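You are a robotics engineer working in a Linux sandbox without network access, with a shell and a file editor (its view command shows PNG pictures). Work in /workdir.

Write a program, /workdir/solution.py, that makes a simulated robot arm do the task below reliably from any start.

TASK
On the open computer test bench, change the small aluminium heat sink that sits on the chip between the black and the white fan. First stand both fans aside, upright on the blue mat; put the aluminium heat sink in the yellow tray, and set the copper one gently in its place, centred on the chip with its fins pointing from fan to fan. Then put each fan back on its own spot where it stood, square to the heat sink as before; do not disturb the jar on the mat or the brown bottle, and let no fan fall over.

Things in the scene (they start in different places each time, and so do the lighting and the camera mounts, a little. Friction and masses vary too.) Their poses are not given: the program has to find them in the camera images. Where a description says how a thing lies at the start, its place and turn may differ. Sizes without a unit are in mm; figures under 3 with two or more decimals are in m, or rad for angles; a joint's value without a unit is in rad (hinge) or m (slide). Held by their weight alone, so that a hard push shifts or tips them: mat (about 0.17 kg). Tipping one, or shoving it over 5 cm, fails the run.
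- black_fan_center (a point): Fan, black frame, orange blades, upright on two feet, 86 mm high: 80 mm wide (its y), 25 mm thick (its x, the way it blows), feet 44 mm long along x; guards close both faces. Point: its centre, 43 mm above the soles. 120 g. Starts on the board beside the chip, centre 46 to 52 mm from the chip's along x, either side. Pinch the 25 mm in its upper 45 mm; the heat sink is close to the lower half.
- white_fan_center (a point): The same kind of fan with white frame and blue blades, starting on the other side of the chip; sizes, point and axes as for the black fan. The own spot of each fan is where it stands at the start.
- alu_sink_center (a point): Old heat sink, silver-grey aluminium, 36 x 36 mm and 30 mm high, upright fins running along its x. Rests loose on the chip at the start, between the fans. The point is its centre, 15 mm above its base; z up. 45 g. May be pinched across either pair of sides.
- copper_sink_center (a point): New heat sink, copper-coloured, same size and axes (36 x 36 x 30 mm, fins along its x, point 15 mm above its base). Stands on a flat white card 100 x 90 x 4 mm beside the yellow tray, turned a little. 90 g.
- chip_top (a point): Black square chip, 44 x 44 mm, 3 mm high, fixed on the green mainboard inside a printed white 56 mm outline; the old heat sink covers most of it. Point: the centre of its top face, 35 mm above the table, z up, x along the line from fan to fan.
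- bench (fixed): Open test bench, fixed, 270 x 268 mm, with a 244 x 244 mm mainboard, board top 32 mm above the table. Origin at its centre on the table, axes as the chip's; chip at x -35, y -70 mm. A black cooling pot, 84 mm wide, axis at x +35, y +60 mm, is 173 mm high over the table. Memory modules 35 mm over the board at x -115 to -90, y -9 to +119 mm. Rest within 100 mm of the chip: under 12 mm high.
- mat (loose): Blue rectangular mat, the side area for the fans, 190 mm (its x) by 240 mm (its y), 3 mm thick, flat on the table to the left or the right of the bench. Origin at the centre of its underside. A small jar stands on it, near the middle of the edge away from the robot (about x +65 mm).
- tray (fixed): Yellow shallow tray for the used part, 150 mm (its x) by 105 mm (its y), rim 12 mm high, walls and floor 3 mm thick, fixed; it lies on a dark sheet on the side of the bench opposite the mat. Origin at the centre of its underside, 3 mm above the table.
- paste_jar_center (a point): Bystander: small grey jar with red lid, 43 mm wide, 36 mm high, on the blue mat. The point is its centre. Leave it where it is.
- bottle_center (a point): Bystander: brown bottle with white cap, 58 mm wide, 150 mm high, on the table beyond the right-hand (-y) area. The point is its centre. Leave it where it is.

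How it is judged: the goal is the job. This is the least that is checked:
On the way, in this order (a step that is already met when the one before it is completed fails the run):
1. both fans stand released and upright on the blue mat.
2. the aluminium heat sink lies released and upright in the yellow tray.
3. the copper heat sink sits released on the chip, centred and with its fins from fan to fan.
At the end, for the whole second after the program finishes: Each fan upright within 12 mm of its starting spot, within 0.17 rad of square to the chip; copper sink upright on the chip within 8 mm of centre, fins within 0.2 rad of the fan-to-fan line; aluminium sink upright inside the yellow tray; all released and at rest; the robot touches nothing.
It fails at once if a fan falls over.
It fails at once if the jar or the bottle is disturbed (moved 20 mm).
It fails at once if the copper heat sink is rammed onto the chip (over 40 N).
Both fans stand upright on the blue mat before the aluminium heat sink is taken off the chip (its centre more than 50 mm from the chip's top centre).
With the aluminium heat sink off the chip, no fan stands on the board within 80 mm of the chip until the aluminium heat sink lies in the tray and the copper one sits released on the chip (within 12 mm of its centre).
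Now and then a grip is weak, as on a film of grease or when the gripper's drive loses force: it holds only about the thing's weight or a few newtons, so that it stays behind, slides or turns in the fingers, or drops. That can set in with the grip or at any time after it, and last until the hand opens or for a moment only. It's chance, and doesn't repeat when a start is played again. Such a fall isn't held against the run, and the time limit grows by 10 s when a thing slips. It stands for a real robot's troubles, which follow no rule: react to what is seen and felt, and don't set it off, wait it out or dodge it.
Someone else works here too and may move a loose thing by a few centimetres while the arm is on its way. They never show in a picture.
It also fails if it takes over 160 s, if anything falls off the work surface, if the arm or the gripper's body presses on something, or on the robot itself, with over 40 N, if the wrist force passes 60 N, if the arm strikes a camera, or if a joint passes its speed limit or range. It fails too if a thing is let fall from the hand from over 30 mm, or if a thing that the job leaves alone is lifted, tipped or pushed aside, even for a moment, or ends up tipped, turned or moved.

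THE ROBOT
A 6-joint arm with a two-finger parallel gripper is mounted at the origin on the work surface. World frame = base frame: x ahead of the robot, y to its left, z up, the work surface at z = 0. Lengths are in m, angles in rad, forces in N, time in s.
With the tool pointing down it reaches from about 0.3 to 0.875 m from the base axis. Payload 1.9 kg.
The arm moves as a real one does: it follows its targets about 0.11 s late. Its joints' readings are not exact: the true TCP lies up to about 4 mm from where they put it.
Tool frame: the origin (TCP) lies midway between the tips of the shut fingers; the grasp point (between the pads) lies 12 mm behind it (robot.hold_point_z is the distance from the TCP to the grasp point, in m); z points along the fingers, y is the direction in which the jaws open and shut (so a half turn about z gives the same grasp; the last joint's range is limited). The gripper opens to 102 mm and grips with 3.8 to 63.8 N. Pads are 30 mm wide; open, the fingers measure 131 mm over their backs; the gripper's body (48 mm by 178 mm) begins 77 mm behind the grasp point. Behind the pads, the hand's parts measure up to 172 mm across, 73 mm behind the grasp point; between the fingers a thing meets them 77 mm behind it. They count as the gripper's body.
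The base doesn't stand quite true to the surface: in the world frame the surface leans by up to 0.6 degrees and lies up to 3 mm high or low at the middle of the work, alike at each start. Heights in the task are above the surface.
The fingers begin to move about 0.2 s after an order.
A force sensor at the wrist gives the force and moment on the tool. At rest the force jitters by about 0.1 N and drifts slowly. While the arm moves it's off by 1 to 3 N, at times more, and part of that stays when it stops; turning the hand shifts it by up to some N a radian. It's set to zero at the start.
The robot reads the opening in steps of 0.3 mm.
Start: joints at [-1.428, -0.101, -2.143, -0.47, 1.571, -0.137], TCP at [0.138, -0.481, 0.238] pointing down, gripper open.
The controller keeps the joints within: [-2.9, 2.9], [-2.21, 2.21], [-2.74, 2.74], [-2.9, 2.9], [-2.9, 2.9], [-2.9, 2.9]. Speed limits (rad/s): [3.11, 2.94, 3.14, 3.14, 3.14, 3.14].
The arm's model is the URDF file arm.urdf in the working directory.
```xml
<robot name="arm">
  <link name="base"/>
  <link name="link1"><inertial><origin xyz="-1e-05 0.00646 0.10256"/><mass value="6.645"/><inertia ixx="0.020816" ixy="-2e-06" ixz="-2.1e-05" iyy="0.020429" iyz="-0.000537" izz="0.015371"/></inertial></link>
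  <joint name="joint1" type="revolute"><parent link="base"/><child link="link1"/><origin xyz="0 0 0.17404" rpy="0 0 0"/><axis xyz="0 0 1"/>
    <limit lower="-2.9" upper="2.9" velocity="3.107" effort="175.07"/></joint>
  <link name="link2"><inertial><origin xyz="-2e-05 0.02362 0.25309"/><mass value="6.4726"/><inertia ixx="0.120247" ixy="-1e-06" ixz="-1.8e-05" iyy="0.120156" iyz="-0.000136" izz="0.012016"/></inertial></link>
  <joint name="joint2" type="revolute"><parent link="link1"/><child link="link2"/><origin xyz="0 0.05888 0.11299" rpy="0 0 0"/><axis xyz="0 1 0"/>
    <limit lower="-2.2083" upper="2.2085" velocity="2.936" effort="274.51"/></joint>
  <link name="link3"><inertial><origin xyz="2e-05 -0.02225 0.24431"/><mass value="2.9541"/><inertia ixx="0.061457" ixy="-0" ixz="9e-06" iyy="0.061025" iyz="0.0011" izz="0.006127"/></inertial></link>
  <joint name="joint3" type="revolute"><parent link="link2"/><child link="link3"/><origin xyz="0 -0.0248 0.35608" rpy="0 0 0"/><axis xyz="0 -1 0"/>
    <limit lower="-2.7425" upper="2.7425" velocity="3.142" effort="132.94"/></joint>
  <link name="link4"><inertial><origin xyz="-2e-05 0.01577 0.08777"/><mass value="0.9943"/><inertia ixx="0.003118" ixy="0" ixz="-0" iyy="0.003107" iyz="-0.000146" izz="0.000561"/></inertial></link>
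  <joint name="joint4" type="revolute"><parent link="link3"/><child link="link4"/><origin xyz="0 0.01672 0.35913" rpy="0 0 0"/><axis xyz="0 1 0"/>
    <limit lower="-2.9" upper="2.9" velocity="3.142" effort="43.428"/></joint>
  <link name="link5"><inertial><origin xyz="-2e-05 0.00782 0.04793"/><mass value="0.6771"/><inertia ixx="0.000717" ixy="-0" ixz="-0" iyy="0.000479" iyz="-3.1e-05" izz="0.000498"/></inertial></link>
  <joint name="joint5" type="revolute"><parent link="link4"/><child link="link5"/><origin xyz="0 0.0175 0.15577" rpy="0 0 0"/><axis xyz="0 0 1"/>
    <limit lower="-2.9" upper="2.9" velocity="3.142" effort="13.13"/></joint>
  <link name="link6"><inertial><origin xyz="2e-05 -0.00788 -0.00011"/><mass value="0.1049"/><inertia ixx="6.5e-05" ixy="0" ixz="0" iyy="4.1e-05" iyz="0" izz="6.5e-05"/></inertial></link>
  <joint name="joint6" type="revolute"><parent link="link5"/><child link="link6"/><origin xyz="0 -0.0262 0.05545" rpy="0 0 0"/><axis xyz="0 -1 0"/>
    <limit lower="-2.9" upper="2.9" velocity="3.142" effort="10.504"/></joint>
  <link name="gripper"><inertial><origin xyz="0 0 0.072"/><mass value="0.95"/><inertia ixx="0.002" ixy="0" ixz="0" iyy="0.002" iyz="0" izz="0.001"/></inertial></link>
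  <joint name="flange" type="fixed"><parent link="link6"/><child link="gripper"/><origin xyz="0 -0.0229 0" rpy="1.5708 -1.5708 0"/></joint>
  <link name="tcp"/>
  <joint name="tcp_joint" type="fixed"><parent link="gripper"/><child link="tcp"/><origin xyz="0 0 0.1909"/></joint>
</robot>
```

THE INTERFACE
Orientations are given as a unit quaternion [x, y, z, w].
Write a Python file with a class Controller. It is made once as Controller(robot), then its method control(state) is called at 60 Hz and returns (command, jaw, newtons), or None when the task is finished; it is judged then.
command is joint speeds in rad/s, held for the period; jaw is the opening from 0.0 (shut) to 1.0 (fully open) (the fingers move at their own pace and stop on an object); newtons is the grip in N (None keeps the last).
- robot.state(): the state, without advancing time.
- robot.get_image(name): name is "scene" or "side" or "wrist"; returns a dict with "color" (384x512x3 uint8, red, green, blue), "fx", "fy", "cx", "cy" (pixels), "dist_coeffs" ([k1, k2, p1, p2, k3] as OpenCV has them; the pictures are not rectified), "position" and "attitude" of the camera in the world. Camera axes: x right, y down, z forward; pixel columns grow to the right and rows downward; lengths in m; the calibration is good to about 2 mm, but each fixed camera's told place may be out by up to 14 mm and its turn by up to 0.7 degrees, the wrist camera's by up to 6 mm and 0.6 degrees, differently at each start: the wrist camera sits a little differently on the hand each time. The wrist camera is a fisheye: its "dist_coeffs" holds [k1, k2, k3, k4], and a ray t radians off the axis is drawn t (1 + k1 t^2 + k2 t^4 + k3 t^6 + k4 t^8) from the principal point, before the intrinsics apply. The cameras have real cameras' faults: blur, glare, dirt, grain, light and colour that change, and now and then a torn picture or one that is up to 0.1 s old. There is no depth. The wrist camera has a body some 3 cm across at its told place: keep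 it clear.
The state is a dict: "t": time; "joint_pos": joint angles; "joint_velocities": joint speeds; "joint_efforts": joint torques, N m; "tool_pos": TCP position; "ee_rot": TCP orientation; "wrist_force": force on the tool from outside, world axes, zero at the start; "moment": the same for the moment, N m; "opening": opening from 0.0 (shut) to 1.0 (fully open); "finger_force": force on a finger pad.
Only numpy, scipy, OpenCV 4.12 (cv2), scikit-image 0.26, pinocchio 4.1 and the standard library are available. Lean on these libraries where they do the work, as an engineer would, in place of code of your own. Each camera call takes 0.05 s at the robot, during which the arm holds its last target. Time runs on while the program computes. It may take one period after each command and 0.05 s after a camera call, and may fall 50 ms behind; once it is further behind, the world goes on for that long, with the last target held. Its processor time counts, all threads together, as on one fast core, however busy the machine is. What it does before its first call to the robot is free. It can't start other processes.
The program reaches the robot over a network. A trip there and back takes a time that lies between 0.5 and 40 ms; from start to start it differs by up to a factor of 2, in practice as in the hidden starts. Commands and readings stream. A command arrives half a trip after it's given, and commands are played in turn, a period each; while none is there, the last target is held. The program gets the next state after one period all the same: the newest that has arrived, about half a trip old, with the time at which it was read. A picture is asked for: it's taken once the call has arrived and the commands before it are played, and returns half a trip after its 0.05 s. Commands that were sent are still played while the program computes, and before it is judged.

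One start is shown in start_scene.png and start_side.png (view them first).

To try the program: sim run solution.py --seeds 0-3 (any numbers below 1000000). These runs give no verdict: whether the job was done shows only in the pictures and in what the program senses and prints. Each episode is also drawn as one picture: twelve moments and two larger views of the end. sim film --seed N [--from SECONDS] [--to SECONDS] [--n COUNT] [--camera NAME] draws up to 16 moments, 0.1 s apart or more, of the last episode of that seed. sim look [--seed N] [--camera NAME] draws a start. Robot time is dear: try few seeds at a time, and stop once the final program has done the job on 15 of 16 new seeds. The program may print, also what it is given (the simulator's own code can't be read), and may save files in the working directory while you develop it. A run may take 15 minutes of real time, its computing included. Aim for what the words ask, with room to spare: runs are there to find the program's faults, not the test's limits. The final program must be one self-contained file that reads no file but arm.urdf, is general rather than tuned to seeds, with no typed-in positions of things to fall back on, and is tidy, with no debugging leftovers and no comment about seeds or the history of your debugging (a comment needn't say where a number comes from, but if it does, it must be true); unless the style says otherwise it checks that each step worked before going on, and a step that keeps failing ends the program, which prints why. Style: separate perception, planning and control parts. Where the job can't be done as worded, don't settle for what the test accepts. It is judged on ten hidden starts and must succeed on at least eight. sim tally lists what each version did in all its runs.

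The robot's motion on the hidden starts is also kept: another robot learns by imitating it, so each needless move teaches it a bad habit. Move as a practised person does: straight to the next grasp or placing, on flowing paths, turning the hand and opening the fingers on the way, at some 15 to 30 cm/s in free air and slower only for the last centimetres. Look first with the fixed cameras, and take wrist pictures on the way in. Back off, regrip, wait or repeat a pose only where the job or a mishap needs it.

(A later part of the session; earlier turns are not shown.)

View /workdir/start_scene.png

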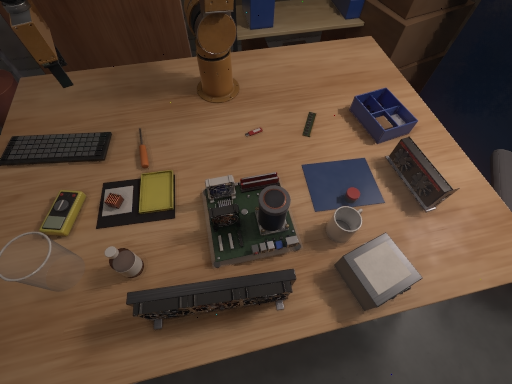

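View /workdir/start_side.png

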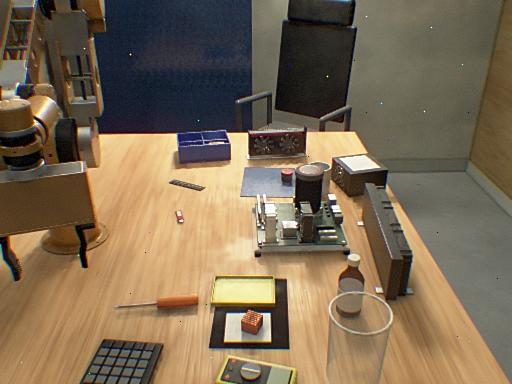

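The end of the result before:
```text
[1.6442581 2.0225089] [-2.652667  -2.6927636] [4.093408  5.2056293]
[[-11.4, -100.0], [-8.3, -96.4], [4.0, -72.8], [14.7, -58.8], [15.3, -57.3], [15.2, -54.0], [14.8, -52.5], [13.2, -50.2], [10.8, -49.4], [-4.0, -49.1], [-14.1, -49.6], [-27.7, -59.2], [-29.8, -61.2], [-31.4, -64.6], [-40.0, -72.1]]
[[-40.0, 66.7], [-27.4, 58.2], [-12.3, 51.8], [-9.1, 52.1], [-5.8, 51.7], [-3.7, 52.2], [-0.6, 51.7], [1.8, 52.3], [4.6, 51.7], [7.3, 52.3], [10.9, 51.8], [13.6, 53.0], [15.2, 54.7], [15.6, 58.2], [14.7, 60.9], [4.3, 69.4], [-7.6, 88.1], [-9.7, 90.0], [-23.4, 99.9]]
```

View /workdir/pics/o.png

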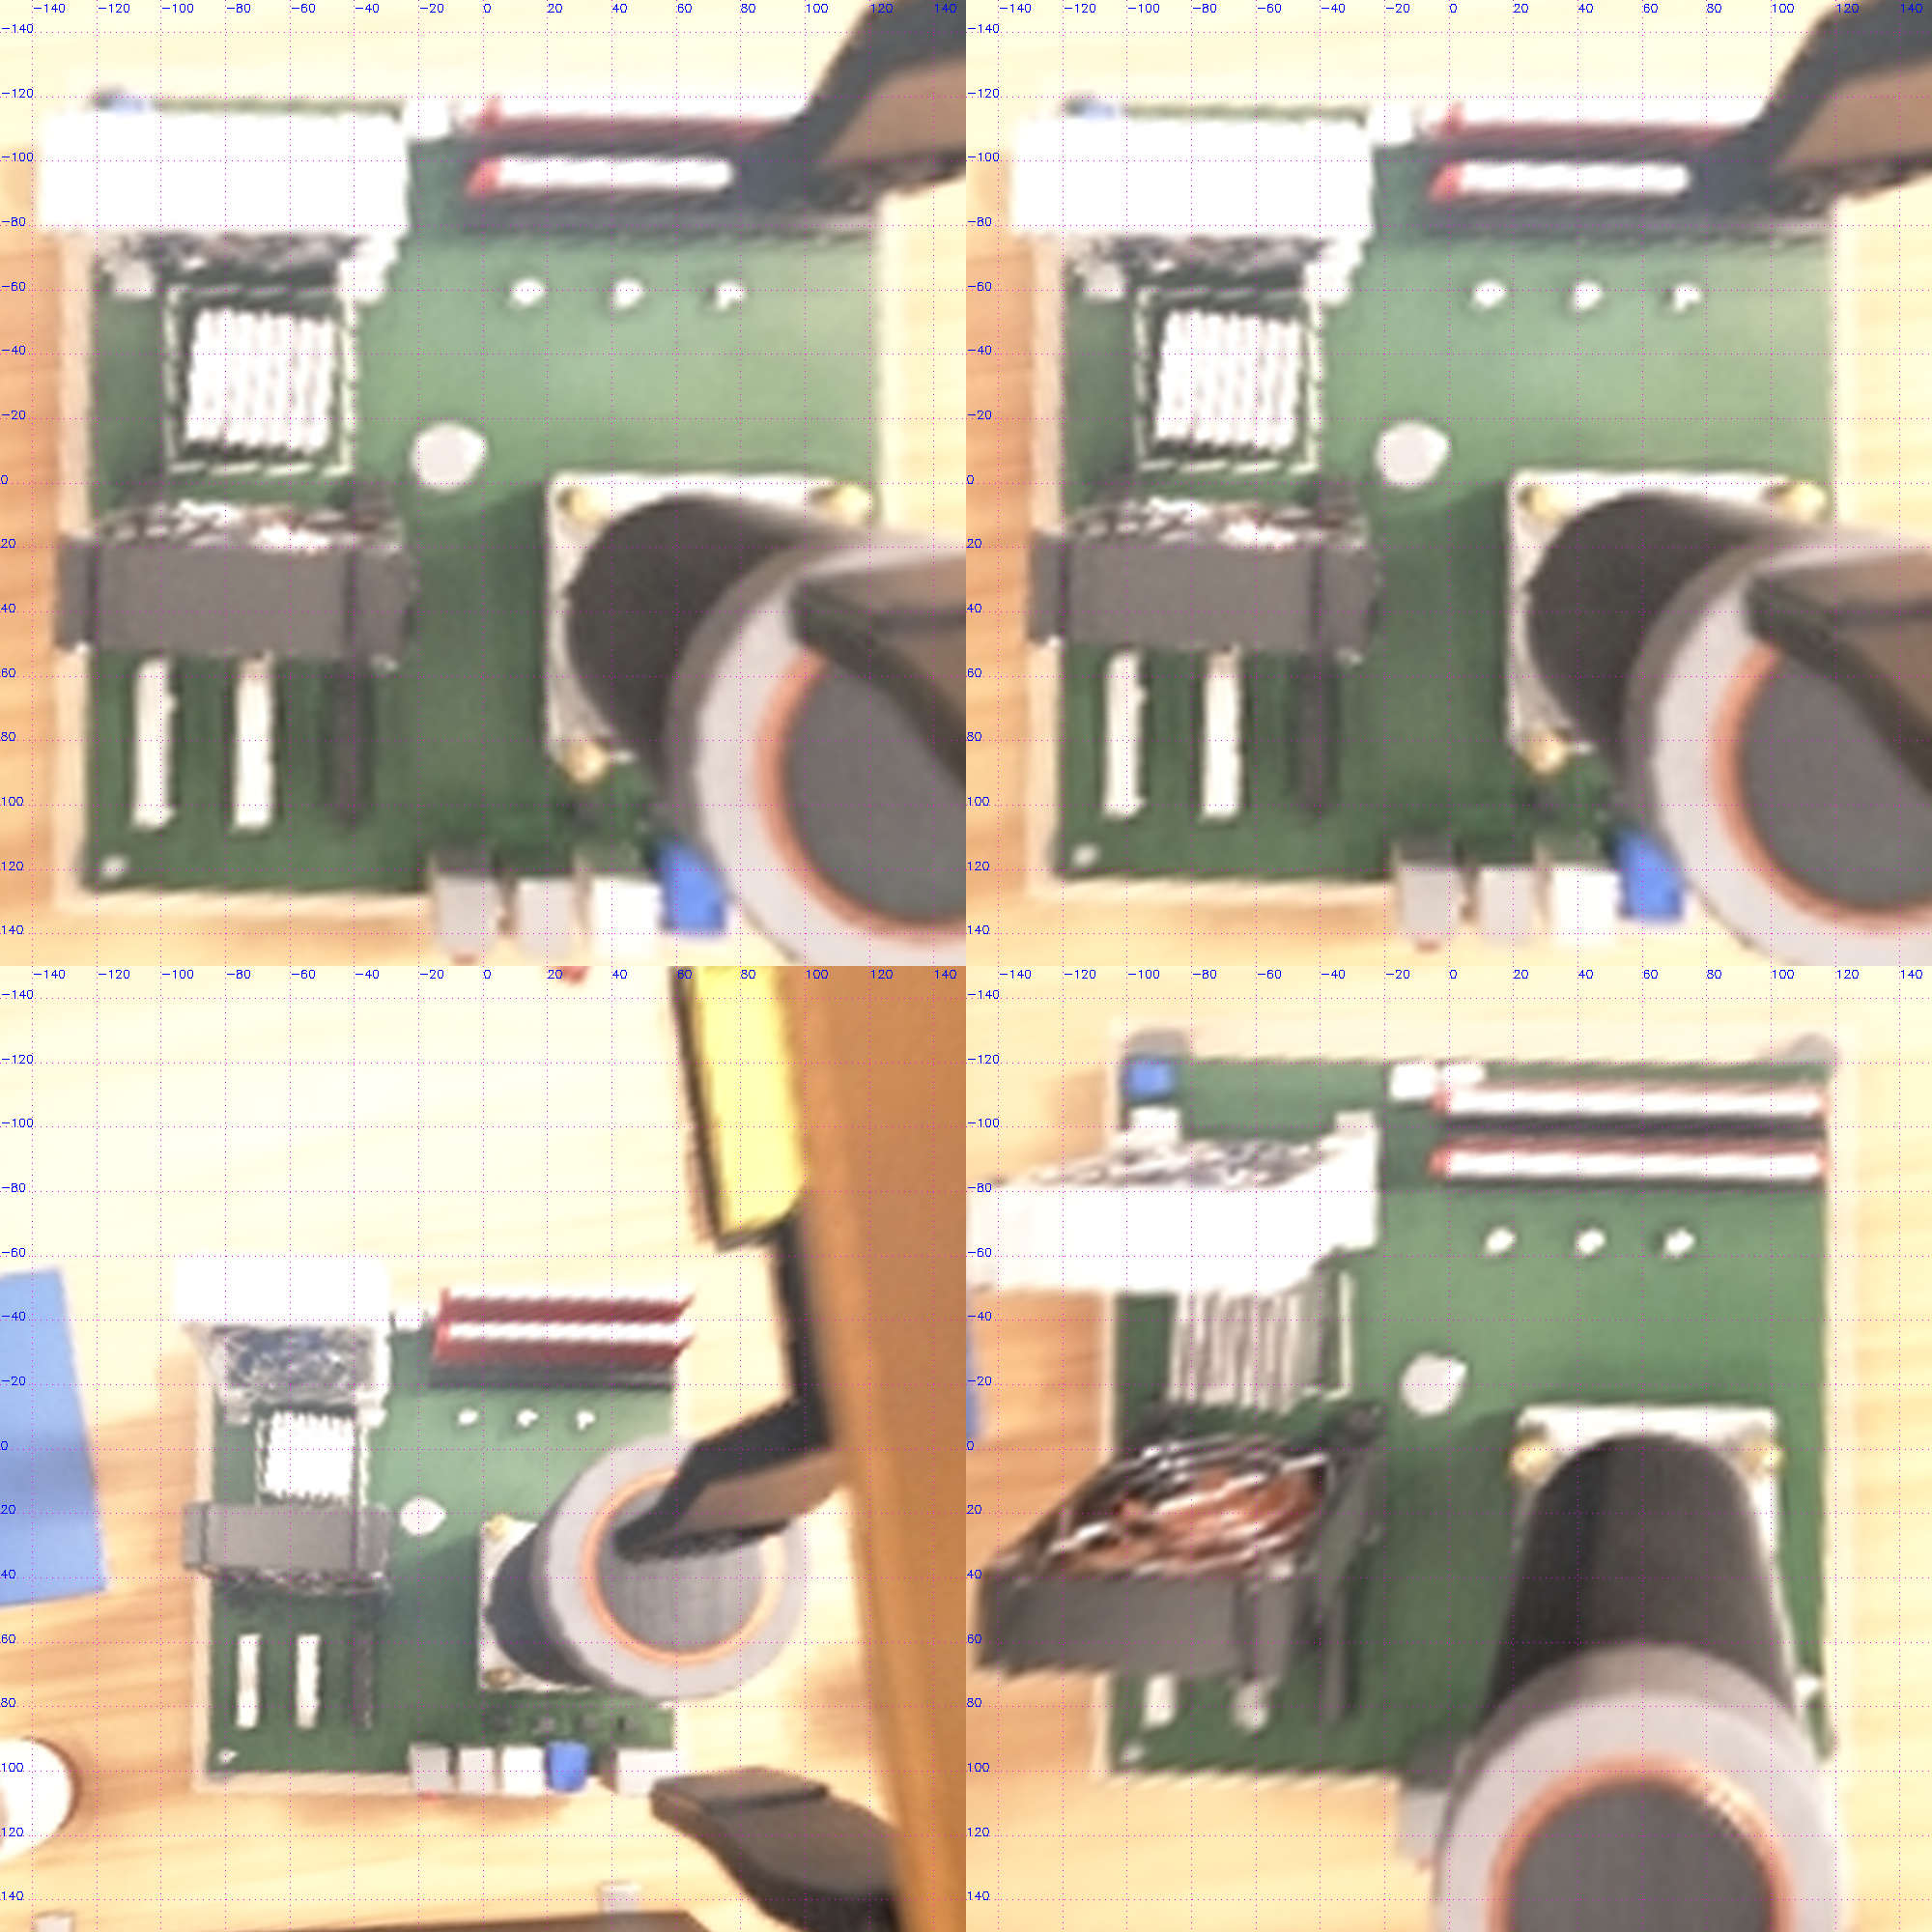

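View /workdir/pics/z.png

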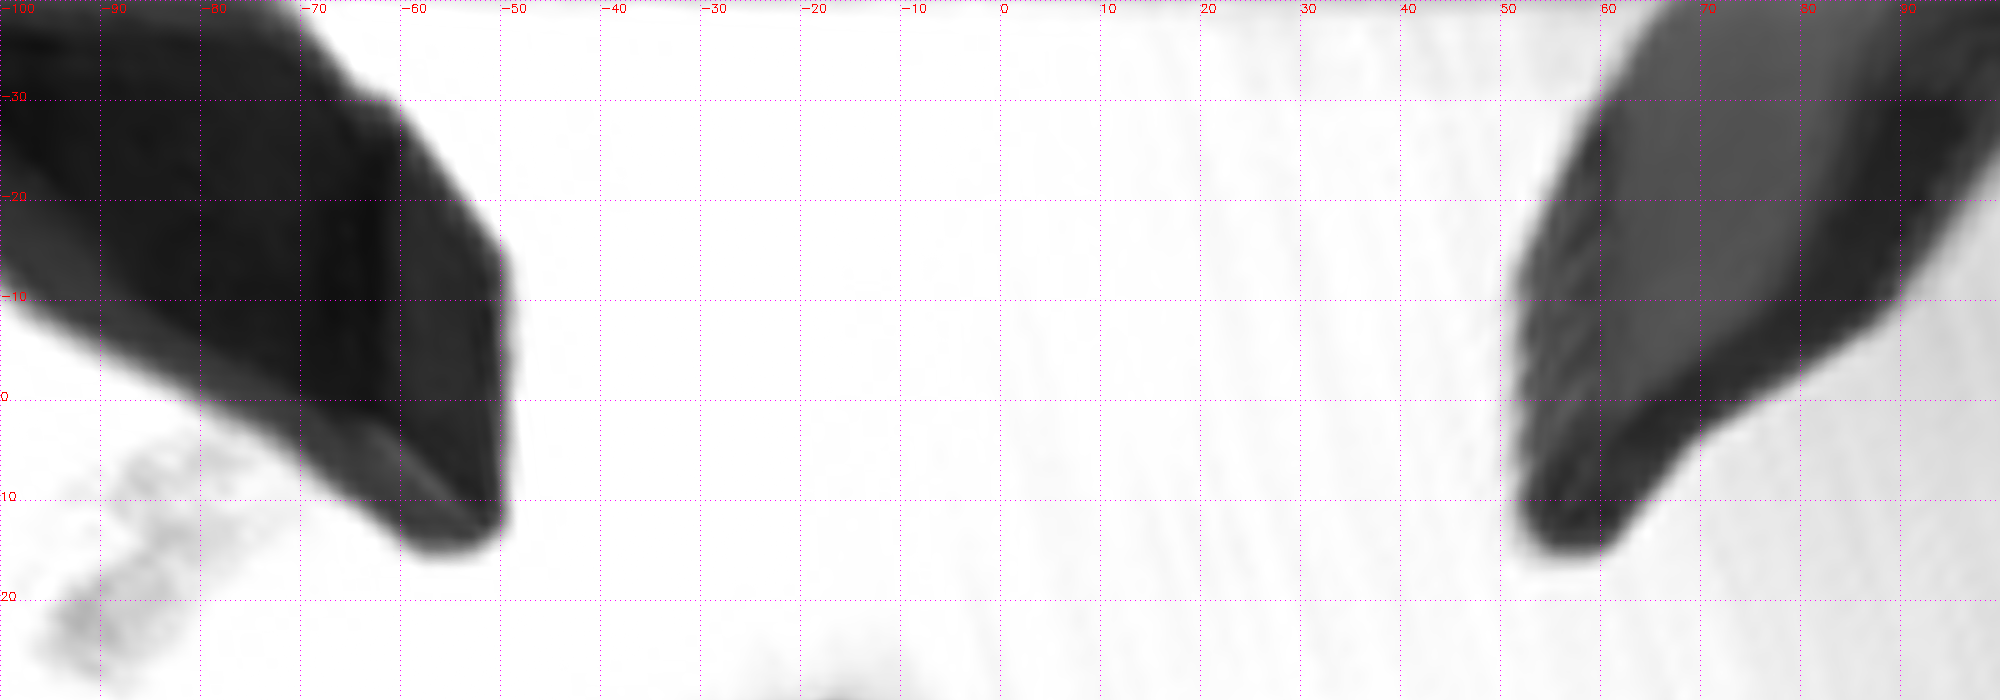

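```bash
cd /workdir; cat > dev/p1.py <<'E'
"""Swap the heat sink on the test bench: fans to the mat, old sink to the tray, new sink on, fans back.

Perception fits edge models of the things to the pictures, planning picks grasps and routes, control
moves the arm, and the job at the end strings them together. A pose is (x, y, z, yaw): for a thing
that of the middle of its base, for the hand that of the TCP with the fingers pointing down.
"""
from collections import deque
from dataclasses import dataclass, field

import cv2
import numpy as np
import pinocchio as pin
from numpy.lib.stride_tricks import sliding_window_view
from scipy.ndimage import gaussian_filter1d
from scipy.spatial.transform import Rotation

cv2.setNumThreads(1)

MM = 1e-3
DT = 1 / 60
JAW_SPAN = 102 * MM

# Sizes of the things, and places in their own frames.
FAN_SIZE = np.array([25, 80, 86]) * MM
FAN_FEET = 44 * MM
SINK_SIZE = np.array([36, 36, 30]) * MM
BOARD_TOP = 32 * MM
MAT_TOP = 3 * MM
CARD_TOP = 7 * MM
TRAY_FLOOR = 6 * MM
CHIP_ON_BENCH = np.array([-35, -70, 35]) * MM
POT_ON_BENCH = np.array([35, 60, 0]) * MM
FAN_FROM_CHIP = np.array([46, 52]) * MM


def turn(yaw):
    """Rotation matrix about z."""
    c, s = np.cos(yaw), np.sin(yaw)
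    return np.array([[c, -s, 0], [s, c, 0], [0, 0, 1]])


def wrap(angle, period=2 * np.pi):
    return (angle + period / 2) % period - period / 2


def compose(pose, local):
    """World pose of a point or pose given in the frame of `pose`."""
    yaw = local[3] if len(local) > 3 else 0.0
    return np.r_[pose[:3] + turn(pose[3]) @ np.asarray(local[:3]), pose[3] + yaw]


def relative(pose, other):
    """`other` in the frame of `pose`."""
    return np.r_[(other[:3] - pose[:3]) @ turn(pose[3]), wrap(other[3] - pose[3])]


def raised(pose, height):
    return pose + np.array([0, 0, height, 0])


def apart(a, b):
    """Horizontal distance."""
    return float(np.hypot(a[0] - b[0], a[1] - b[1]))


def corners(low, high):
    return np.array([[x, y, z] for x in (low[0], high[0]) for y in (low[1], high[1]) for z in (low[2], high[2])])


# ======================================================================================== perception

class View:
    """One picture with its camera model."""

    def __init__(self, shot):
        self.image = shot["color"].astype(np.float32)
        self.position = np.array(shot["position"], float)
        self.rotation = Rotation.from_quat(shot["attitude"]).as_matrix()
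        self.focal = np.array([shot["fx"], shot["fy"]])
        self.centre = np.array([shot["cx"], shot["cy"]])
        self.distortion = shot["dist_coeffs"]
        self.clear = np.ones(self.image.shape[:2], np.uint8)

    def project(self, points):
        p = (points - self.position) @ self.rotation
        k = self.distortion
        radius = np.hypot(p[..., 0], p[..., 1]) + 1e-12
        if len(k) == 4:
            t = np.arctan2(radius, p[..., 2])
            t2 = t * t
            scale = t * (1 + t2 * (k[0] + t2 * (k[1] + t2 * (k[2] + t2 * k[3])))) / radius
        else:
            r2 = (radius / p[..., 2]) ** 2
            scale = (1 + r2 * (k[0] + r2 * (k[1] + r2 * k[4]))) / p[..., 2]
        return p[..., :2] * scale[..., None] * self.focal + self.centre

    def sample(self, pixels):
        """Colours at a 2-D array of pixel places, and whether the view is clear there."""
        pixels = pixels.astype(np.float32)
        return (cv2.remap(self.image, pixels, None, cv2.INTER_LINEAR, borderMode=cv2.BORDER_REPLICATE),
                cv2.remap(self.clear, pixels, None, cv2.INTER_NEAREST))

    def cover(self, points):
        """Mark the outline of a convex body as hiding what lies behind it."""
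        hull = cv2.convexHull(np.round(self.project(points)).astype(np.int32))
        cv2.fillConvexPoly(self.clear, hull, 0)


@dataclass
class Model:
    """Edges of a thing in its own frame.

    Each row of `edges` holds a point, the edge's tangent, its outward normal and a polarity: +1 where
    the inside has more of the colour `tint` than the outside, -1 where it has less, 0 if unknown.
    `plain` and `ribbed` are points on faces without pattern and on faces with fins along x.
    """
    edges: np.ndarray
    tint: tuple = (1 / 3, 1 / 3, 1 / 3)
    plain: np.ndarray = field(default_factory=lambda: np.empty((0, 3)))
    ribbed: np.ndarray = field(default_factory=lambda: np.empty((0, 3)))
    box: np.ndarray = None


def polyline(points, z, polarity, step):
    """Edge rows along a level line given in mm, whose inside lies to its left."""
    rows = []
    for a, b in zip(np.array(points[:-1], float), np.array(points[1:], float)):
        length = np.linalg.norm(b - a)
        tx, ty = (b - a) / length
        count = max(1, round(length / step))
        for u in (np.arange(count) + 0.5) / count:
            rows.append([*(a + u * (b - a)) * MM, z * MM, tx, ty, 0, ty, -tx, 0, polarity])
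    return np.array(rows)


def rectangle(x, y, length, width, z, polarity, step):
    signs = np.array([[-1, -1], [1, -1], [1, 1], [-1, 1], [-1, -1]])
    return polyline([x, y] + signs * [length / 2, width / 2], z, polarity, step)


def circle(x, y, radius, z, polarity, count):
    angles = np.linspace(0, 2 * np.pi, count + 1)
    ring = radius / np.cos(np.pi / count) * np.c_[np.cos(angles), np.sin(angles)]
    return polyline([x, y] + ring, z, polarity, np.inf)


def patch(xs, ys, z):
    return np.array([[x, y, z] for x in xs for y in ys]) * MM


def fan_model(polarity):
    return Model(rectangle(0, 0, 25, 80, 86, polarity, 4), box=FAN_SIZE,
                 plain=patch((-6, 0, 6), range(-24, 25, 8), 86))


def sink_model(polarity, tint):
    return Model(rectangle(0, 0, 36, 36, 30, polarity, 3), tint, box=SINK_SIZE,
                 ribbed=patch(range(-12, 13, 6), range(-14, 15, 4), 30))


MODELS = {
    "bench": Model(np.vstack([
        rectangle(0, 0, 244, 244, 32, -1, 10),
        rectangle(75, -102, 50, 9, 40, 1, 6), rectangle(75, -72, 50, 9, 40, 1, 6),
        rectangle(-35, -70, 57, 57, 32, 1, 7), rectangle(-35, -70, 53, 53, 32, -1, 7),
        circle(-11, -12, 10, 35, 1, 10),
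        circle(35, 60, 41, 173, 0, 24), circle(35, 60, 25, 173, -1, 16)])),
    "mat": Model(rectangle(0, 0, 190, 240, 3, 1, 10), (-0.7, 0, 0.7),
                 plain=patch(range(-75, 16, 30), range(-90, 91, 36), 3)),
    "tray": Model(rectangle(0, 0, 150, 105, 15, 1, 8), (0.4, 0.6, -0.5),
                  plain=patch(range(-50, 51, 20), range(-30, 31, 15), 15)),
    "card": Model(rectangle(0, 0, 100, 90, 7, 1, 8)),
    "bottle": Model(circle(0, 0, 15, 150, 1, 16), (-0.3, 0, 1)),
    "white fan": fan_model(1),
    "black fan": fan_model(0),
    "aluminium sink": sink_model(0, (-0.3, 0, 1)),
    "copper sink": sink_model(1, (1.2, -0.6, -0.6)),
    # The tips of the open fingers as the wrist camera sees them, on a level 5 mm above the TCP.
    "fingers": Model(np.vstack([
        polyline([(-7.6, 95.0), (4.7, 73.5), (15.4, 59.5), (16.0, 55.0), (13.9, 50.9), (11.5, 50.1), (-13.4, 50.2),
                  (-27.0, 59.9)], 5, -1, 3) * [1, 1, 1, 1, 1, 1, -1, -1, 1, 1],
        polyline([(-26.7, -57.5), (-11.6, -51.2), (11.6, -51.3), (15.9, -54.0), (16.3, -57.5), (15.4, -60.2),
                  (5.0, -68.7), (-6.9, -87.4)], 5, -1, 3) * [1, 1, 1, 1, 1, 1, -1, -1, 1, 1]])),
}


def edge_maps(view, centre, z, half, cell, tint):
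    """Edge features of the picture drawn onto the level z, on a square grid about `centre`.

    The maps are: edge direction as cosine and sine of twice its angle, edge strength, and the signed
    slope of the tint along x and y. All saturate, so that they depend little on the light.
    """
    axis = np.arange(-half, half + 1) * cell
    x, y = np.meshgrid(centre[0] + axis, centre[1] + axis, indexing="ij")
    colour, clear = view.sample(view.project(np.stack([x, y, np.full_like(x, z)], -1)))
    level = cv2.GaussianBlur(np.log(colour + 25), (3, 3), 0.7)
    gx = cv2.Sobel(level, cv2.CV_32F, 0, 1, scale=1 / 8)
    gy = cv2.Sobel(level, cv2.CV_32F, 1, 0, scale=1 / 8)
    mean, tint = np.full(3, 1 / 3, np.float32), np.array(tint, np.float32)
    xx, yy, xy = (gx * gx) @ mean, (gy * gy) @ mean, (gx * gy) @ mean
    energy = xx + yy + 0.035 ** 2
    tx, ty = gx @ tint, gy @ tint
    slope = np.sqrt(tx * tx + ty * ty + 0.05 ** 2)
    maps = np.stack([(xx - yy) / energy, 2 * xy / energy, (xx + yy) / energy, tx / slope, ty / slope])
    return maps * cv2.erode(clear, np.ones((3, 3), np.uint8))


def search(view, model, guess, reach, yaws, cell, allowed=None):
    """Best (pose, score) within `reach` of the guess; a perfect match scores about 1."""
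    points = np.vstack([model.edges[:, :3], model.plain, model.ribbed])
    count, plain, ribbed = len(model.edges), len(model.plain), len(model.ribbed)
    steps = int(np.ceil(reach / cell))
    margin = int(np.hypot(points[:, 0], points[:, 1]).max() / cell) + 2
    levels, level = np.unique(points[:, 2], return_inverse=True)
    maps = np.stack([edge_maps(view, guess, guess[2] + z, steps + margin, cell, model.tint) for z in levels])
    windows = sliding_window_view(maps, (2 * steps + 1, 2 * steps + 1), axis=(2, 3))
    offsets = np.arange(-steps, steps + 1) * cell
    x, y = np.meshgrid(guess[0] + offsets, guess[1] + offsets, indexing="ij")
    penalty = 0.0 if allowed is None else 10.0 * ~allowed(x, y)
    polarity = model.edges[:, 9]
    best = (guess, -np.inf)
    for yaw in yaws:
        cells = np.round((points @ turn(yaw).T)[:, :2] / cell).astype(int) + margin
        normal = yaw + np.arctan2(model.edges[:, 7], model.edges[:, 6])
        unsigned = 1 - 0.5 * abs(polarity)
        weights = np.zeros((len(points), 5), np.float32)
        weights[:count] = np.c_[unsigned * np.cos(2 * normal), unsigned * np.sin(2 * normal), np.zeros(count),
                                -0.5 * polarity * np.cos(normal), -0.5 * polarity * np.sin(normal)] / count
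        weights[count:count + plain, 2] = -0.5 / max(plain, 1)
        weights[count + plain:, :2] = -0.5 / max(ribbed, 1) * np.array([np.cos(2 * yaw), np.sin(2 * yaw)])
        row, kind = np.nonzero(weights)
        score = np.tensordot(weights[row, kind], windows[level[row], kind, cells[row, 0], cells[row, 1]], 1) - penalty
        peak = np.unravel_index(np.argmax(score), score.shape)
        if score[peak] > best[1]:
            best = (np.array([x[peak], y[peak], guess[2], yaw]), float(score[peak]))
    return best


def unblocked(view, points, blocks):
    """Which points the camera sees past the upright boxes `blocks`, each a (pose, size)."""
    seen = np.ones(len(points), bool)
    for pose, size in blocks:
        eye = (view.position - pose[:3]) @ turn(pose[3])
        rays = (points - view.position) @ turn(pose[3]) + 1e-9
        near = (size * [-0.5, -0.5, 0] - 2 * MM - eye) / rays
        far = (size * [0.5, 0.5, 1] + [2 * MM, 2 * MM, -2 * MM] - eye) / rays
        enter, leave = np.minimum(near, far).max(1), np.maximum(near, far).min(1)
        seen &= ~((enter < leave) & (enter < 0.995))
    return seen


def refine(view, model, pose, slack, blocks=()):
    """Fit a pose to the picture's edges to a fraction of a pixel.

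    `slack` is the expected error of each part of the pose. Returns the pose and the share of the
    visible edge points that lie on an edge of the picture.
    """
    start, pose = pose, pose.copy()
    edges = model.edges[unblocked(view, model.edges[:, :3] @ turn(pose[3]).T + pose[:3], blocks)]
    if len(edges) < 8:
        return pose, 0.0
    across = np.arange(-4, 4.01, 0.5)
    rows, polarity, support = np.arange(len(edges)), edges[:, 9:], 0.0
    for window in (2.0, 1.5, 1.2, 1.2):
        arm, tangent, outward = (edges[:, i:i + 3] @ turn(pose[3]).T for i in (0, 3, 6))
        nudges = [0 * arm, tangent, outward, *(np.broadcast_to(e, arm.shape) for e in np.eye(3)),
                  np.cross([0, 0, 1], arm)]
        pixels = view.project(pose[:3] + arm + 1e-4 * np.stack(nudges))
        pixel, rates = pixels[0], (pixels[1:] - pixels[0]) / 1e-4
        along = rates[0] / np.linalg.norm(rates[0], axis=1, keepdims=True)
        normal = along[:, ::-1] * [1, -1]
        normal *= np.sign((normal * rates[1]).sum(1, keepdims=True))
        line = pixel[:, None] + across[:, None] * normal[:, None]
        colour, clear = zip(*(view.sample(line + side * along[:, None]) for side in (-1, 0, 1)))
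        clear = clear[1][:, 4:-4].all(1)
        slope = gaussian_filter1d(np.mean(colour, 0), 1.0, axis=1, order=1, mode="nearest") * 2
        right_way = (polarity == 0) | (polarity * (slope @ model.tint) < 0)
        strength = np.sqrt((slope ** 2).mean(2)) * right_way
        peaks = (strength[:, 1:-1] >= strength[:, :-2]) & (strength[:, 1:-1] >= strength[:, 2:])
        k = 1 + np.argmax(peaks * np.sqrt(strength[:, 1:-1]) * np.exp(-0.5 * (across[1:-1] / window) ** 2), 1)
        before, peak, after = strength[rows, k - 1], strength[rows, k], strength[rows, k + 1]
        miss = across[k] + 0.25 * np.clip((before - after) / (before - 2 * peak + after - 1e-6), -1, 1)
        weight = clear * peak ** 2 / (peak ** 2 + 6 ** 2)
        jacobian = (rates[2:] * normal).sum(2).T * slack
        drift, step = (pose - start) / slack, np.zeros(4)
        for _ in range(3):
            w = weight / (1 + ((miss - jacobian @ step) / (0.4 * window)) ** 2) / 0.8 ** 2
            step = np.linalg.solve(jacobian.T * w @ jacobian + np.eye(4), jacobian.T * w @ miss - drift)
        pose += step * slack
        on_edge = clear & (peak > 3) & (abs(miss - jacobian @ step) < 0.8)
        support = on_edge.sum() / max(clear.sum(), 0.4 * len(model.edges))
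    return pose, support
E
cat > dev/t1.py <<'E'
import sys,time; sys.path.insert(0,'/workdir/dev')
from p1 import *
from util import load
def draw(img,view,model,pose,col,k):
    for p in view.project(model.edges[:,:3]@turn(pose[3]).T+pose[:3]):
        cv2.circle(img,tuple(np.round(((p+.5)*k-.5)*16).astype(int).tolist()),12,col,-1,cv2.LINE_AA,4)
np.set_printoptions(precision=4,suppress=True,linewidth=200)
out=[]
for i in range(24):
    d=load(i); v=View(d['scene'][0]); t=time.time()
    img=cv2.resize(d['scene'][0]['color'],None,fx=2,fy=2,interpolation=cv2.INTER_CUBIC)
    Y=np.arange(-.24,.25,.06); sl=np.array([.01,.01,1e-4,.1]); txt=f'{i:2d}'
    def f(n,g,reach,yaws,cell,al=None):
        global txt
        p,s=search(v,MODELS[n],np.array(g,float),reach,yaws,cell,al); p,q=refine(v,MODELS[n],p,sl); draw(img,v,MODELS[n],p,(255,0,255),2)
        txt+=f' | {n[:3]} {p[0]:.3f} {p[1]:+.3f} {p[3]:+.2f} s{s:.2f} q{q:.2f}'; return p
    b=f('bench',[.58,0,0,0],.2,Y,.004)
    m=max((search(v,MODELS['mat'],np.array([.52,s*.33,0,0]),.2,Y,.004) for s in (-1,1)),key=lambda r:r[1])[0]
    m=f('mat',m,.01,Y,.004)
    tr=f('tray',[.52,-np.sign(m[1])*.33,0,0],.2,Y,.004)
    c=f('card',tr,.16,[tr[3]],.004)
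    cu=f('copper sink',c+[0,0,.007,0],.04,np.arange(-.7,.8,.2),.002)
    bo=f('bottle',[.7,-.35,0,0],.2,[0],.003)
    print(txt,'%.2f'%(time.time()-t)); out.append(img[240:600,100:900])
for b in range(2): cv2.imwrite(f'/workdir/pics/o{b}.png',np.vstack([np.hstack(out[b*12+i*3:b*12+i*3+3]) for i in range(4)])[...,::-1])
for i in range(24):
    d=load(i);s=d['state'];R=Rotation.from_quat(s['ee_rot']).as_matrix(); g=np.r_[s['tool_pos'],np.arctan2(R[1,0],R[0,0])]
    r=[]
    for k in range(2):
        v=View(d['wrist'][k]); p,sc=search(v,MODELS['fingers'],g,.01,[g[3]],.001);p,q=refine(v,MODELS['fingers'],p,np.array([.003,.003,.003,.005])); r+=[*relative(g,p)*1000,sc,q]
    print(i,np.array(r).round(2))
E
python dev/t1.py
```

View /workdir/pics/o1.png

```text
 0 | ben 0.617 -0.040 -0.15 s0.58 q0.58 | mat 0.520 -0.354 +0.02 s0.85 q1.00 | tra 0.380 +0.201 +0.00 s0.81 q0.88 | car 0.387 +0.326 +0.02 s0.95 q1.00 | cop 0.406 +0.322 -0.24 s0.67 q0.79 | bot 0.551 -0.482 -0.00 s0.87 q0.75 0.19
 1 | ben 0.621 -0.075 -0.00 s0.47 q0.58 | mat 0.560 +0.243 -0.08 s0.81 q0.94 | tra 0.450 -0.408 +0.04 s0.78 q0.97 | car 0.448 -0.289 +0.02 s0.94 q1.00 | cop 0.475 -0.290 +0.48 s0.73 q0.81 | bot 0.708 -0.298 -0.00 s0.89 q0.81 0.15
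 2 | ben 0.582 +0.031 -0.12 s0.50 q0.63 | mat 0.534 +0.358 -0.03 s0.84 q0.97 | tra 0.471 -0.392 -0.05 s0.71 q0.94 | car 0.503 -0.274 -0.06 s0.92 q1.00 | cop 0.493 -0.259 -0.14 s0.68 q0.94 | bot 0.571 -0.459 -0.00 s0.90 q0.81 0.15
 3 | ben 0.588 +0.088 +0.03 s0.49 q0.59 | mat 0.553 -0.226 +0.07 s0.92 q1.00 | tra 0.528 +0.305 -0.06 s0.77 q0.94 | car 0.559 +0.423 -0.09 s0.85 q0.93 | cop 0.571 +0.396 -0.08 s0.53 q0.69 | bot 0.574 -0.472 -0.00 s0.88 q0.75 0.15
 4 | ben 0.529 +0.003 -0.12 s0.53 q0.68 | mat 0.426 +0.326 +0.00 s0.92 q1.00 | tra 0.552 -0.377 +0.02 s0.75 q0.67 | car 0.562 -0.254 -0.02 s0.92 q1.00 | cop 0.577 -0.253 +0.36 s0.78 q0.85 | bot 0.558 -0.478 +0.00 s0.86 q0.75 0.15
 5 | ben 0.536 +0.085 +0.06 s0.47 q0.59 | mat 0.471 -0.245 -0.02 s0.81 q1.00 | tra 0.528 +0.293 -0.09 s0.77 q0.83 | car 0.538 +0.413 -0.05 s0.91 q1.00 | cop 0.525 +0.415 +0.04 s0.49 q0.62 | bot 0.568 -0.486 -0.00 s0.88 q0.62 0.14
 6 | ben 0.653 +0.058 -0.02 s0.52 q0.69 | mat 0.576 +0.379 +0.05 s0.61 q0.99 | tra 0.496 -0.166 -0.05 s0.85 q1.00 | car 0.466 -0.288 -0.02 s0.94 q1.00 | cop 0.469 -0.287 -0.58 s0.59 q0.81 | bot 0.572 -0.478 -0.00 s0.89 q0.62 0.14
 7 | ben 0.583 -0.077 -0.12 s0.56 q0.62 | mat 0.548 +0.246 +0.05 s0.90 q0.99 | tra 0.517 -0.280 -0.01 s0.69 q0.95 | car 0.524 -0.402 +0.01 s0.90 q1.00 | cop 0.509 -0.398 -0.11 s0.70 q0.83 | bot 0.558 -0.469 -0.00 s0.86 q0.75 0.16
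 8 | ben 0.599 +0.003 -0.08 s0.47 q0.59 | mat 0.532 -0.329 +0.01 s0.90 q1.00 | tra 0.535 +0.255 +0.06 s0.82 q0.95 | car 0.521 +0.373 +0.04 s0.93 q1.00 | cop 0.557 +0.360 +0.09 s0.68 q0.83 | bot 0.584 -0.476 -0.00 s0.87 q0.62 0.15
 9 | ben 0.620 -0.006 +0.09 s0.53 q0.66 | mat 0.538 -0.311 +0.06 s0.87 q1.00 | tra 0.552 +0.263 +0.07 s0.86 q0.95 | car 0.563 +0.387 +0.04 s0.91 q0.93 | cop 0.546 +0.381 +0.15 s0.68 q0.79 | bot 0.564 -0.467 -0.00 s0.89 q0.69 0.15
10 | ben 0.647 +0.043 -0.10 s0.46 q0.70 | mat 0.561 -0.270 -0.00 s0.88 q0.97 | tra 0.398 +0.301 -0.00 s0.80 q0.97 | car 0.405 +0.424 -0.05 s0.87 q1.00 | cop 0.424 +0.403 +0.76 s0.65 q0.77 | bot 0.568 -0.464 -0.00 s0.87 q0.69 0.15
11 | ben 0.563 +0.012 -0.13 s0.51 q0.60 | mat 0.510 +0.326 -0.02 s0.91 q1.00 | tra 0.522 -0.225 +0.03 s0.79 q1.00 | car 0.502 -0.350 +0.08 s0.94 q1.00 | cop 0.519 -0.353 -0.25 s0.68 q0.96 | bot 0.562 -0.479 -0.00 s0.85 q0.69 0.15
12 | ben 0.663 +0.066 -0.09 s0.53 q0.58 | mat 0.619 -0.266 -0.08 s0.90 q1.00 | tra 0.593 +0.284 +0.01 s0.71 q0.88 | car 0.581 +0.402 -0.05 s0.88 q1.00 | cop 0.576 +0.403 -0.28 s0.62 q0.88 | bot 0.767 -0.394 -0.00 s0.88 q0.62 0.17
13 | ben 0.514 -0.042 -0.07 s0.51 q0.65 | mat 0.440 +0.256 +0.03 s0.90 q1.00 | tra 0.512 -0.367 +0.08 s0.80 q0.94 | car 0.511 -0.246 +0.09 s0.89 q0.96 | cop 0.493 -0.258 +0.11 s0.60 q0.90 | bot 0.564 -0.473 -0.00 s0.89 q0.69 0.15
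14 | ben 0.640 +0.019 +0.12 s0.45 q0.62 | mat 0.565 -0.295 +0.04 s0.80 q0.98 | tra 0.517 +0.379 -0.01 s0.72 q0.95 | car 0.491 +0.256 -0.03 s0.94 q1.00 | cop 0.518 +0.239 -0.15 s0.65 q0.79 | bot 0.573 -0.465 -0.00 s0.88 q0.75 0.14
15 | ben 0.543 +0.004 -0.14 s0.47 q0.51 | mat 0.473 -0.325 +0.04 s0.89 q0.78 | tra 0.511 +0.284 -0.08 s0.86 q0.97 | car 0.496 +0.408 -0.06 s0.75 q0.85 | cop 0.496 +0.401 +0.20 s0.47 q0.67 | bot 0.568 -0.470 +0.00 s0.88 q0.69 0.15
16 | ben 0.547 +0.125 -0.05 s0.40 q0.52 | mat 0.463 -0.191 -0.06 s0.86 q0.78 | tra 0.533 +0.450 +0.04 s0.65 q0.94 | car 0.518 +0.327 +0.06 s0.80 q0.91 | cop 0.522 +0.311 +0.55 s0.51 q0.71 | bot 0.721 -0.321 -0.00 s0.87 q0.69 0.15
17 | ben 0.622 +0.064 -0.03 s0.45 q0.65 | mat 0.530 -0.245 +0.07 s0.90 q1.00 | tra 0.567 +0.430 -0.01 s0.62 q0.95 | car 0.585 +0.306 -0.01 s0.91 q1.00 | cop 0.593 +0.317 +0.04 s0.50 q0.73 | bot 0.577 -0.475 -0.00 s0.86 q0.69 0.15
18 | ben 0.640 +0.015 -0.07 s0.45 q0.52 | mat 0.556 -0.314 +0.00 s0.86 q0.67 | tra 0.459 +0.380 -0.00 s0.71 q0.92 | car 0.477 +0.258 -0.03 s0.93 q1.00 | cop 0.473 +0.256 +0.65 s0.63 q0.81 | bot 0.579 -0.460 -0.00 s0.89 q0.69 0.15
19 | ben 0.622 +0.040 -0.13 s0.48 q0.63 | mat 0.551 +0.343 +0.05 s0.91 q0.99 | tra 0.454 -0.252 -0.04 s0.88 q1.00 | car 0.435 -0.376 -0.02 s0.94 q1.00 | cop 0.439 -0.378 +0.61 s0.67 q0.83 | bot 0.565 -0.472 -0.00 s0.88 q0.69 0.16
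20 | ben 0.542 +0.060 +0.01 s0.50 q0.66 | mat 0.483 -0.260 +0.02 s0.89 q1.00 | tra 0.518 +0.296 +0.05 s0.78 q1.00 | car 0.523 +0.420 +0.08 s0.92 q1.00 | cop 0.545 +0.411 +0.17 s0.81 q0.73 | bot 0.563 -0.484 -0.00 s0.88 q0.75 0.15
21 | ben 0.667 +0.048 -0.11 s0.47 q0.60 | mat 0.584 -0.282 -0.04 s0.89 q0.98 | tra 0.564 +0.444 +0.02 s0.56 q0.78 | car 0.558 +0.320 -0.03 s0.89 q1.00 | cop 0.563 +0.321 +0.29 s0.59 q0.71 | bot 0.560 -0.487 +0.00 s0.76 q0.69 0.14
22 | ben 0.523 +0.041 +0.04 s0.46 q0.61 | mat 0.453 +0.377 +0.02 s0.54 q0.88 | tra 0.550 -0.299 +0.02 s0.77 q0.94 | car 0.555 -0.178 +0.04 s0.94 q1.00 | cop 0.550 -0.176 +0.11 s0.72 q0.75 | bot 0.556 -0.465 -0.00 s0.85 q0.69 0.15
23 | ben 0.668 +0.035 -0.12 s0.53 q0.59 | mat 0.589 -0.291 +0.06 s0.92 q1.00 | tra 0.435 +0.429 +0.03 s0.78 q0.97 | car 0.419 +0.307 -0.01 s0.79 q0.96 | cop 0.404 +0.302 +0.37 s0.62 q0.85 | bot 0.561 -0.468 -0.00 s0.89 q0.75 0.16
0 [-3.71 -2.43 -0.03  6.5   0.95  1.   -3.7  -2.43  0.04  6.58  0.95  1.  ]
1 [-2.82  3.36 -1.54 -1.76  0.95  1.   -2.82  3.37 -1.54 -1.77  0.95  1.  ]
2 [-4.7  -1.86 -3.22 -3.11  0.94  1.   -4.69 -1.87 -3.21 -3.24  0.94  1.  ]
3 [ 0.4  -0.87  0.48  1.54  0.98  0.98  0.4  -0.87  0.49  1.56  0.98  0.98]
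4 [ 1.41 -0.99 -5.93  3.19  0.9   0.95  1.41 -1.01 -5.93  3.18  0.9   0.95]
5 [ 4.98 -2.41 -4.23 -0.44  0.94  0.89  4.92 -2.41 -4.25 -0.17  0.94  0.89]
6 [-0.31 -2.69  2.01  2.96  0.96  1.   -0.33 -2.66  2.02  3.35  0.96  1.  ]
7 [-0.41  0.7  -1.11  1.33  0.97  0.97 -0.4   0.7  -1.11  1.26  0.97  0.97]
8 [-1.52  1.11 -1.25 -5.17  0.94  0.97 -1.51  1.12 -1.25 -5.2   0.94  0.97]
9 [ 0.36 -3.42 -0.71  1.08  0.96  1.    0.37 -3.42 -0.7   1.1   0.96  1.  ]
10 [-3.8   3.18 -4.79 -0.68  0.93  1.   -3.81  3.19 -4.78 -0.61  0.93  1.  ]
11 [-5.17 -2.92 -4.03 -1.18  0.94  1.   -5.14 -2.94 -3.96 -1.43  0.94  1.  ]
12 [ 2.21 -0.21  1.45  0.31  0.96  0.97  2.2  -0.21  1.42  0.37  0.96  0.97]
13 [ 0.03 -4.12  0.21  0.19  0.97  1.    0.03 -4.13  0.25  0.11  0.97  1.  ]
14 [-2.66 -2.11 -1.25  1.1   0.95  0.98 -2.66 -2.12 -1.26  1.02  0.95  0.97]
15 [ 0.73  4.98  1.18 -1.25  0.9   0.93  0.74  4.98  1.17 -1.27  0.91  0.93]
16 [-3.56  0.12  0.61 -2.95  0.96  1.   -3.57  0.12  0.55 -2.93  0.97  1.  ]
17 [ 4.05  0.03  1.19 -4.26  0.93  0.93  4.05  0.02  1.2  -4.26  0.93  0.93]
18 [-3.68 -1.69  1.32 -2.62  0.93  1.   -3.67 -1.68  1.32 -2.54  0.93  1.  ]
19 [-1.33  2.49 -2.47 -6.21  0.96  1.   -1.35  2.5  -2.45 -6.24  0.95  1.  ]
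20 [ 0.24 -1.01 -0.09  2.33  0.96  0.98  0.23 -1.01 -0.1   2.34  0.96  0.98]
21 [ 2.25 -1.27 -1.04  0.4   0.94  0.95  2.23 -1.28 -1.01  0.39  0.94  0.95]
22 [-2.24 -1.84 -4.07  2.05  0.96  1.   -2.24 -1.85 -4.06  2.03  0.96  1.  ]
23 [-1.7  -1.44  2.6  -1.35  0.96  1.   -1.69 -1.46  2.63 -1.45  0.96  1.  ]
```

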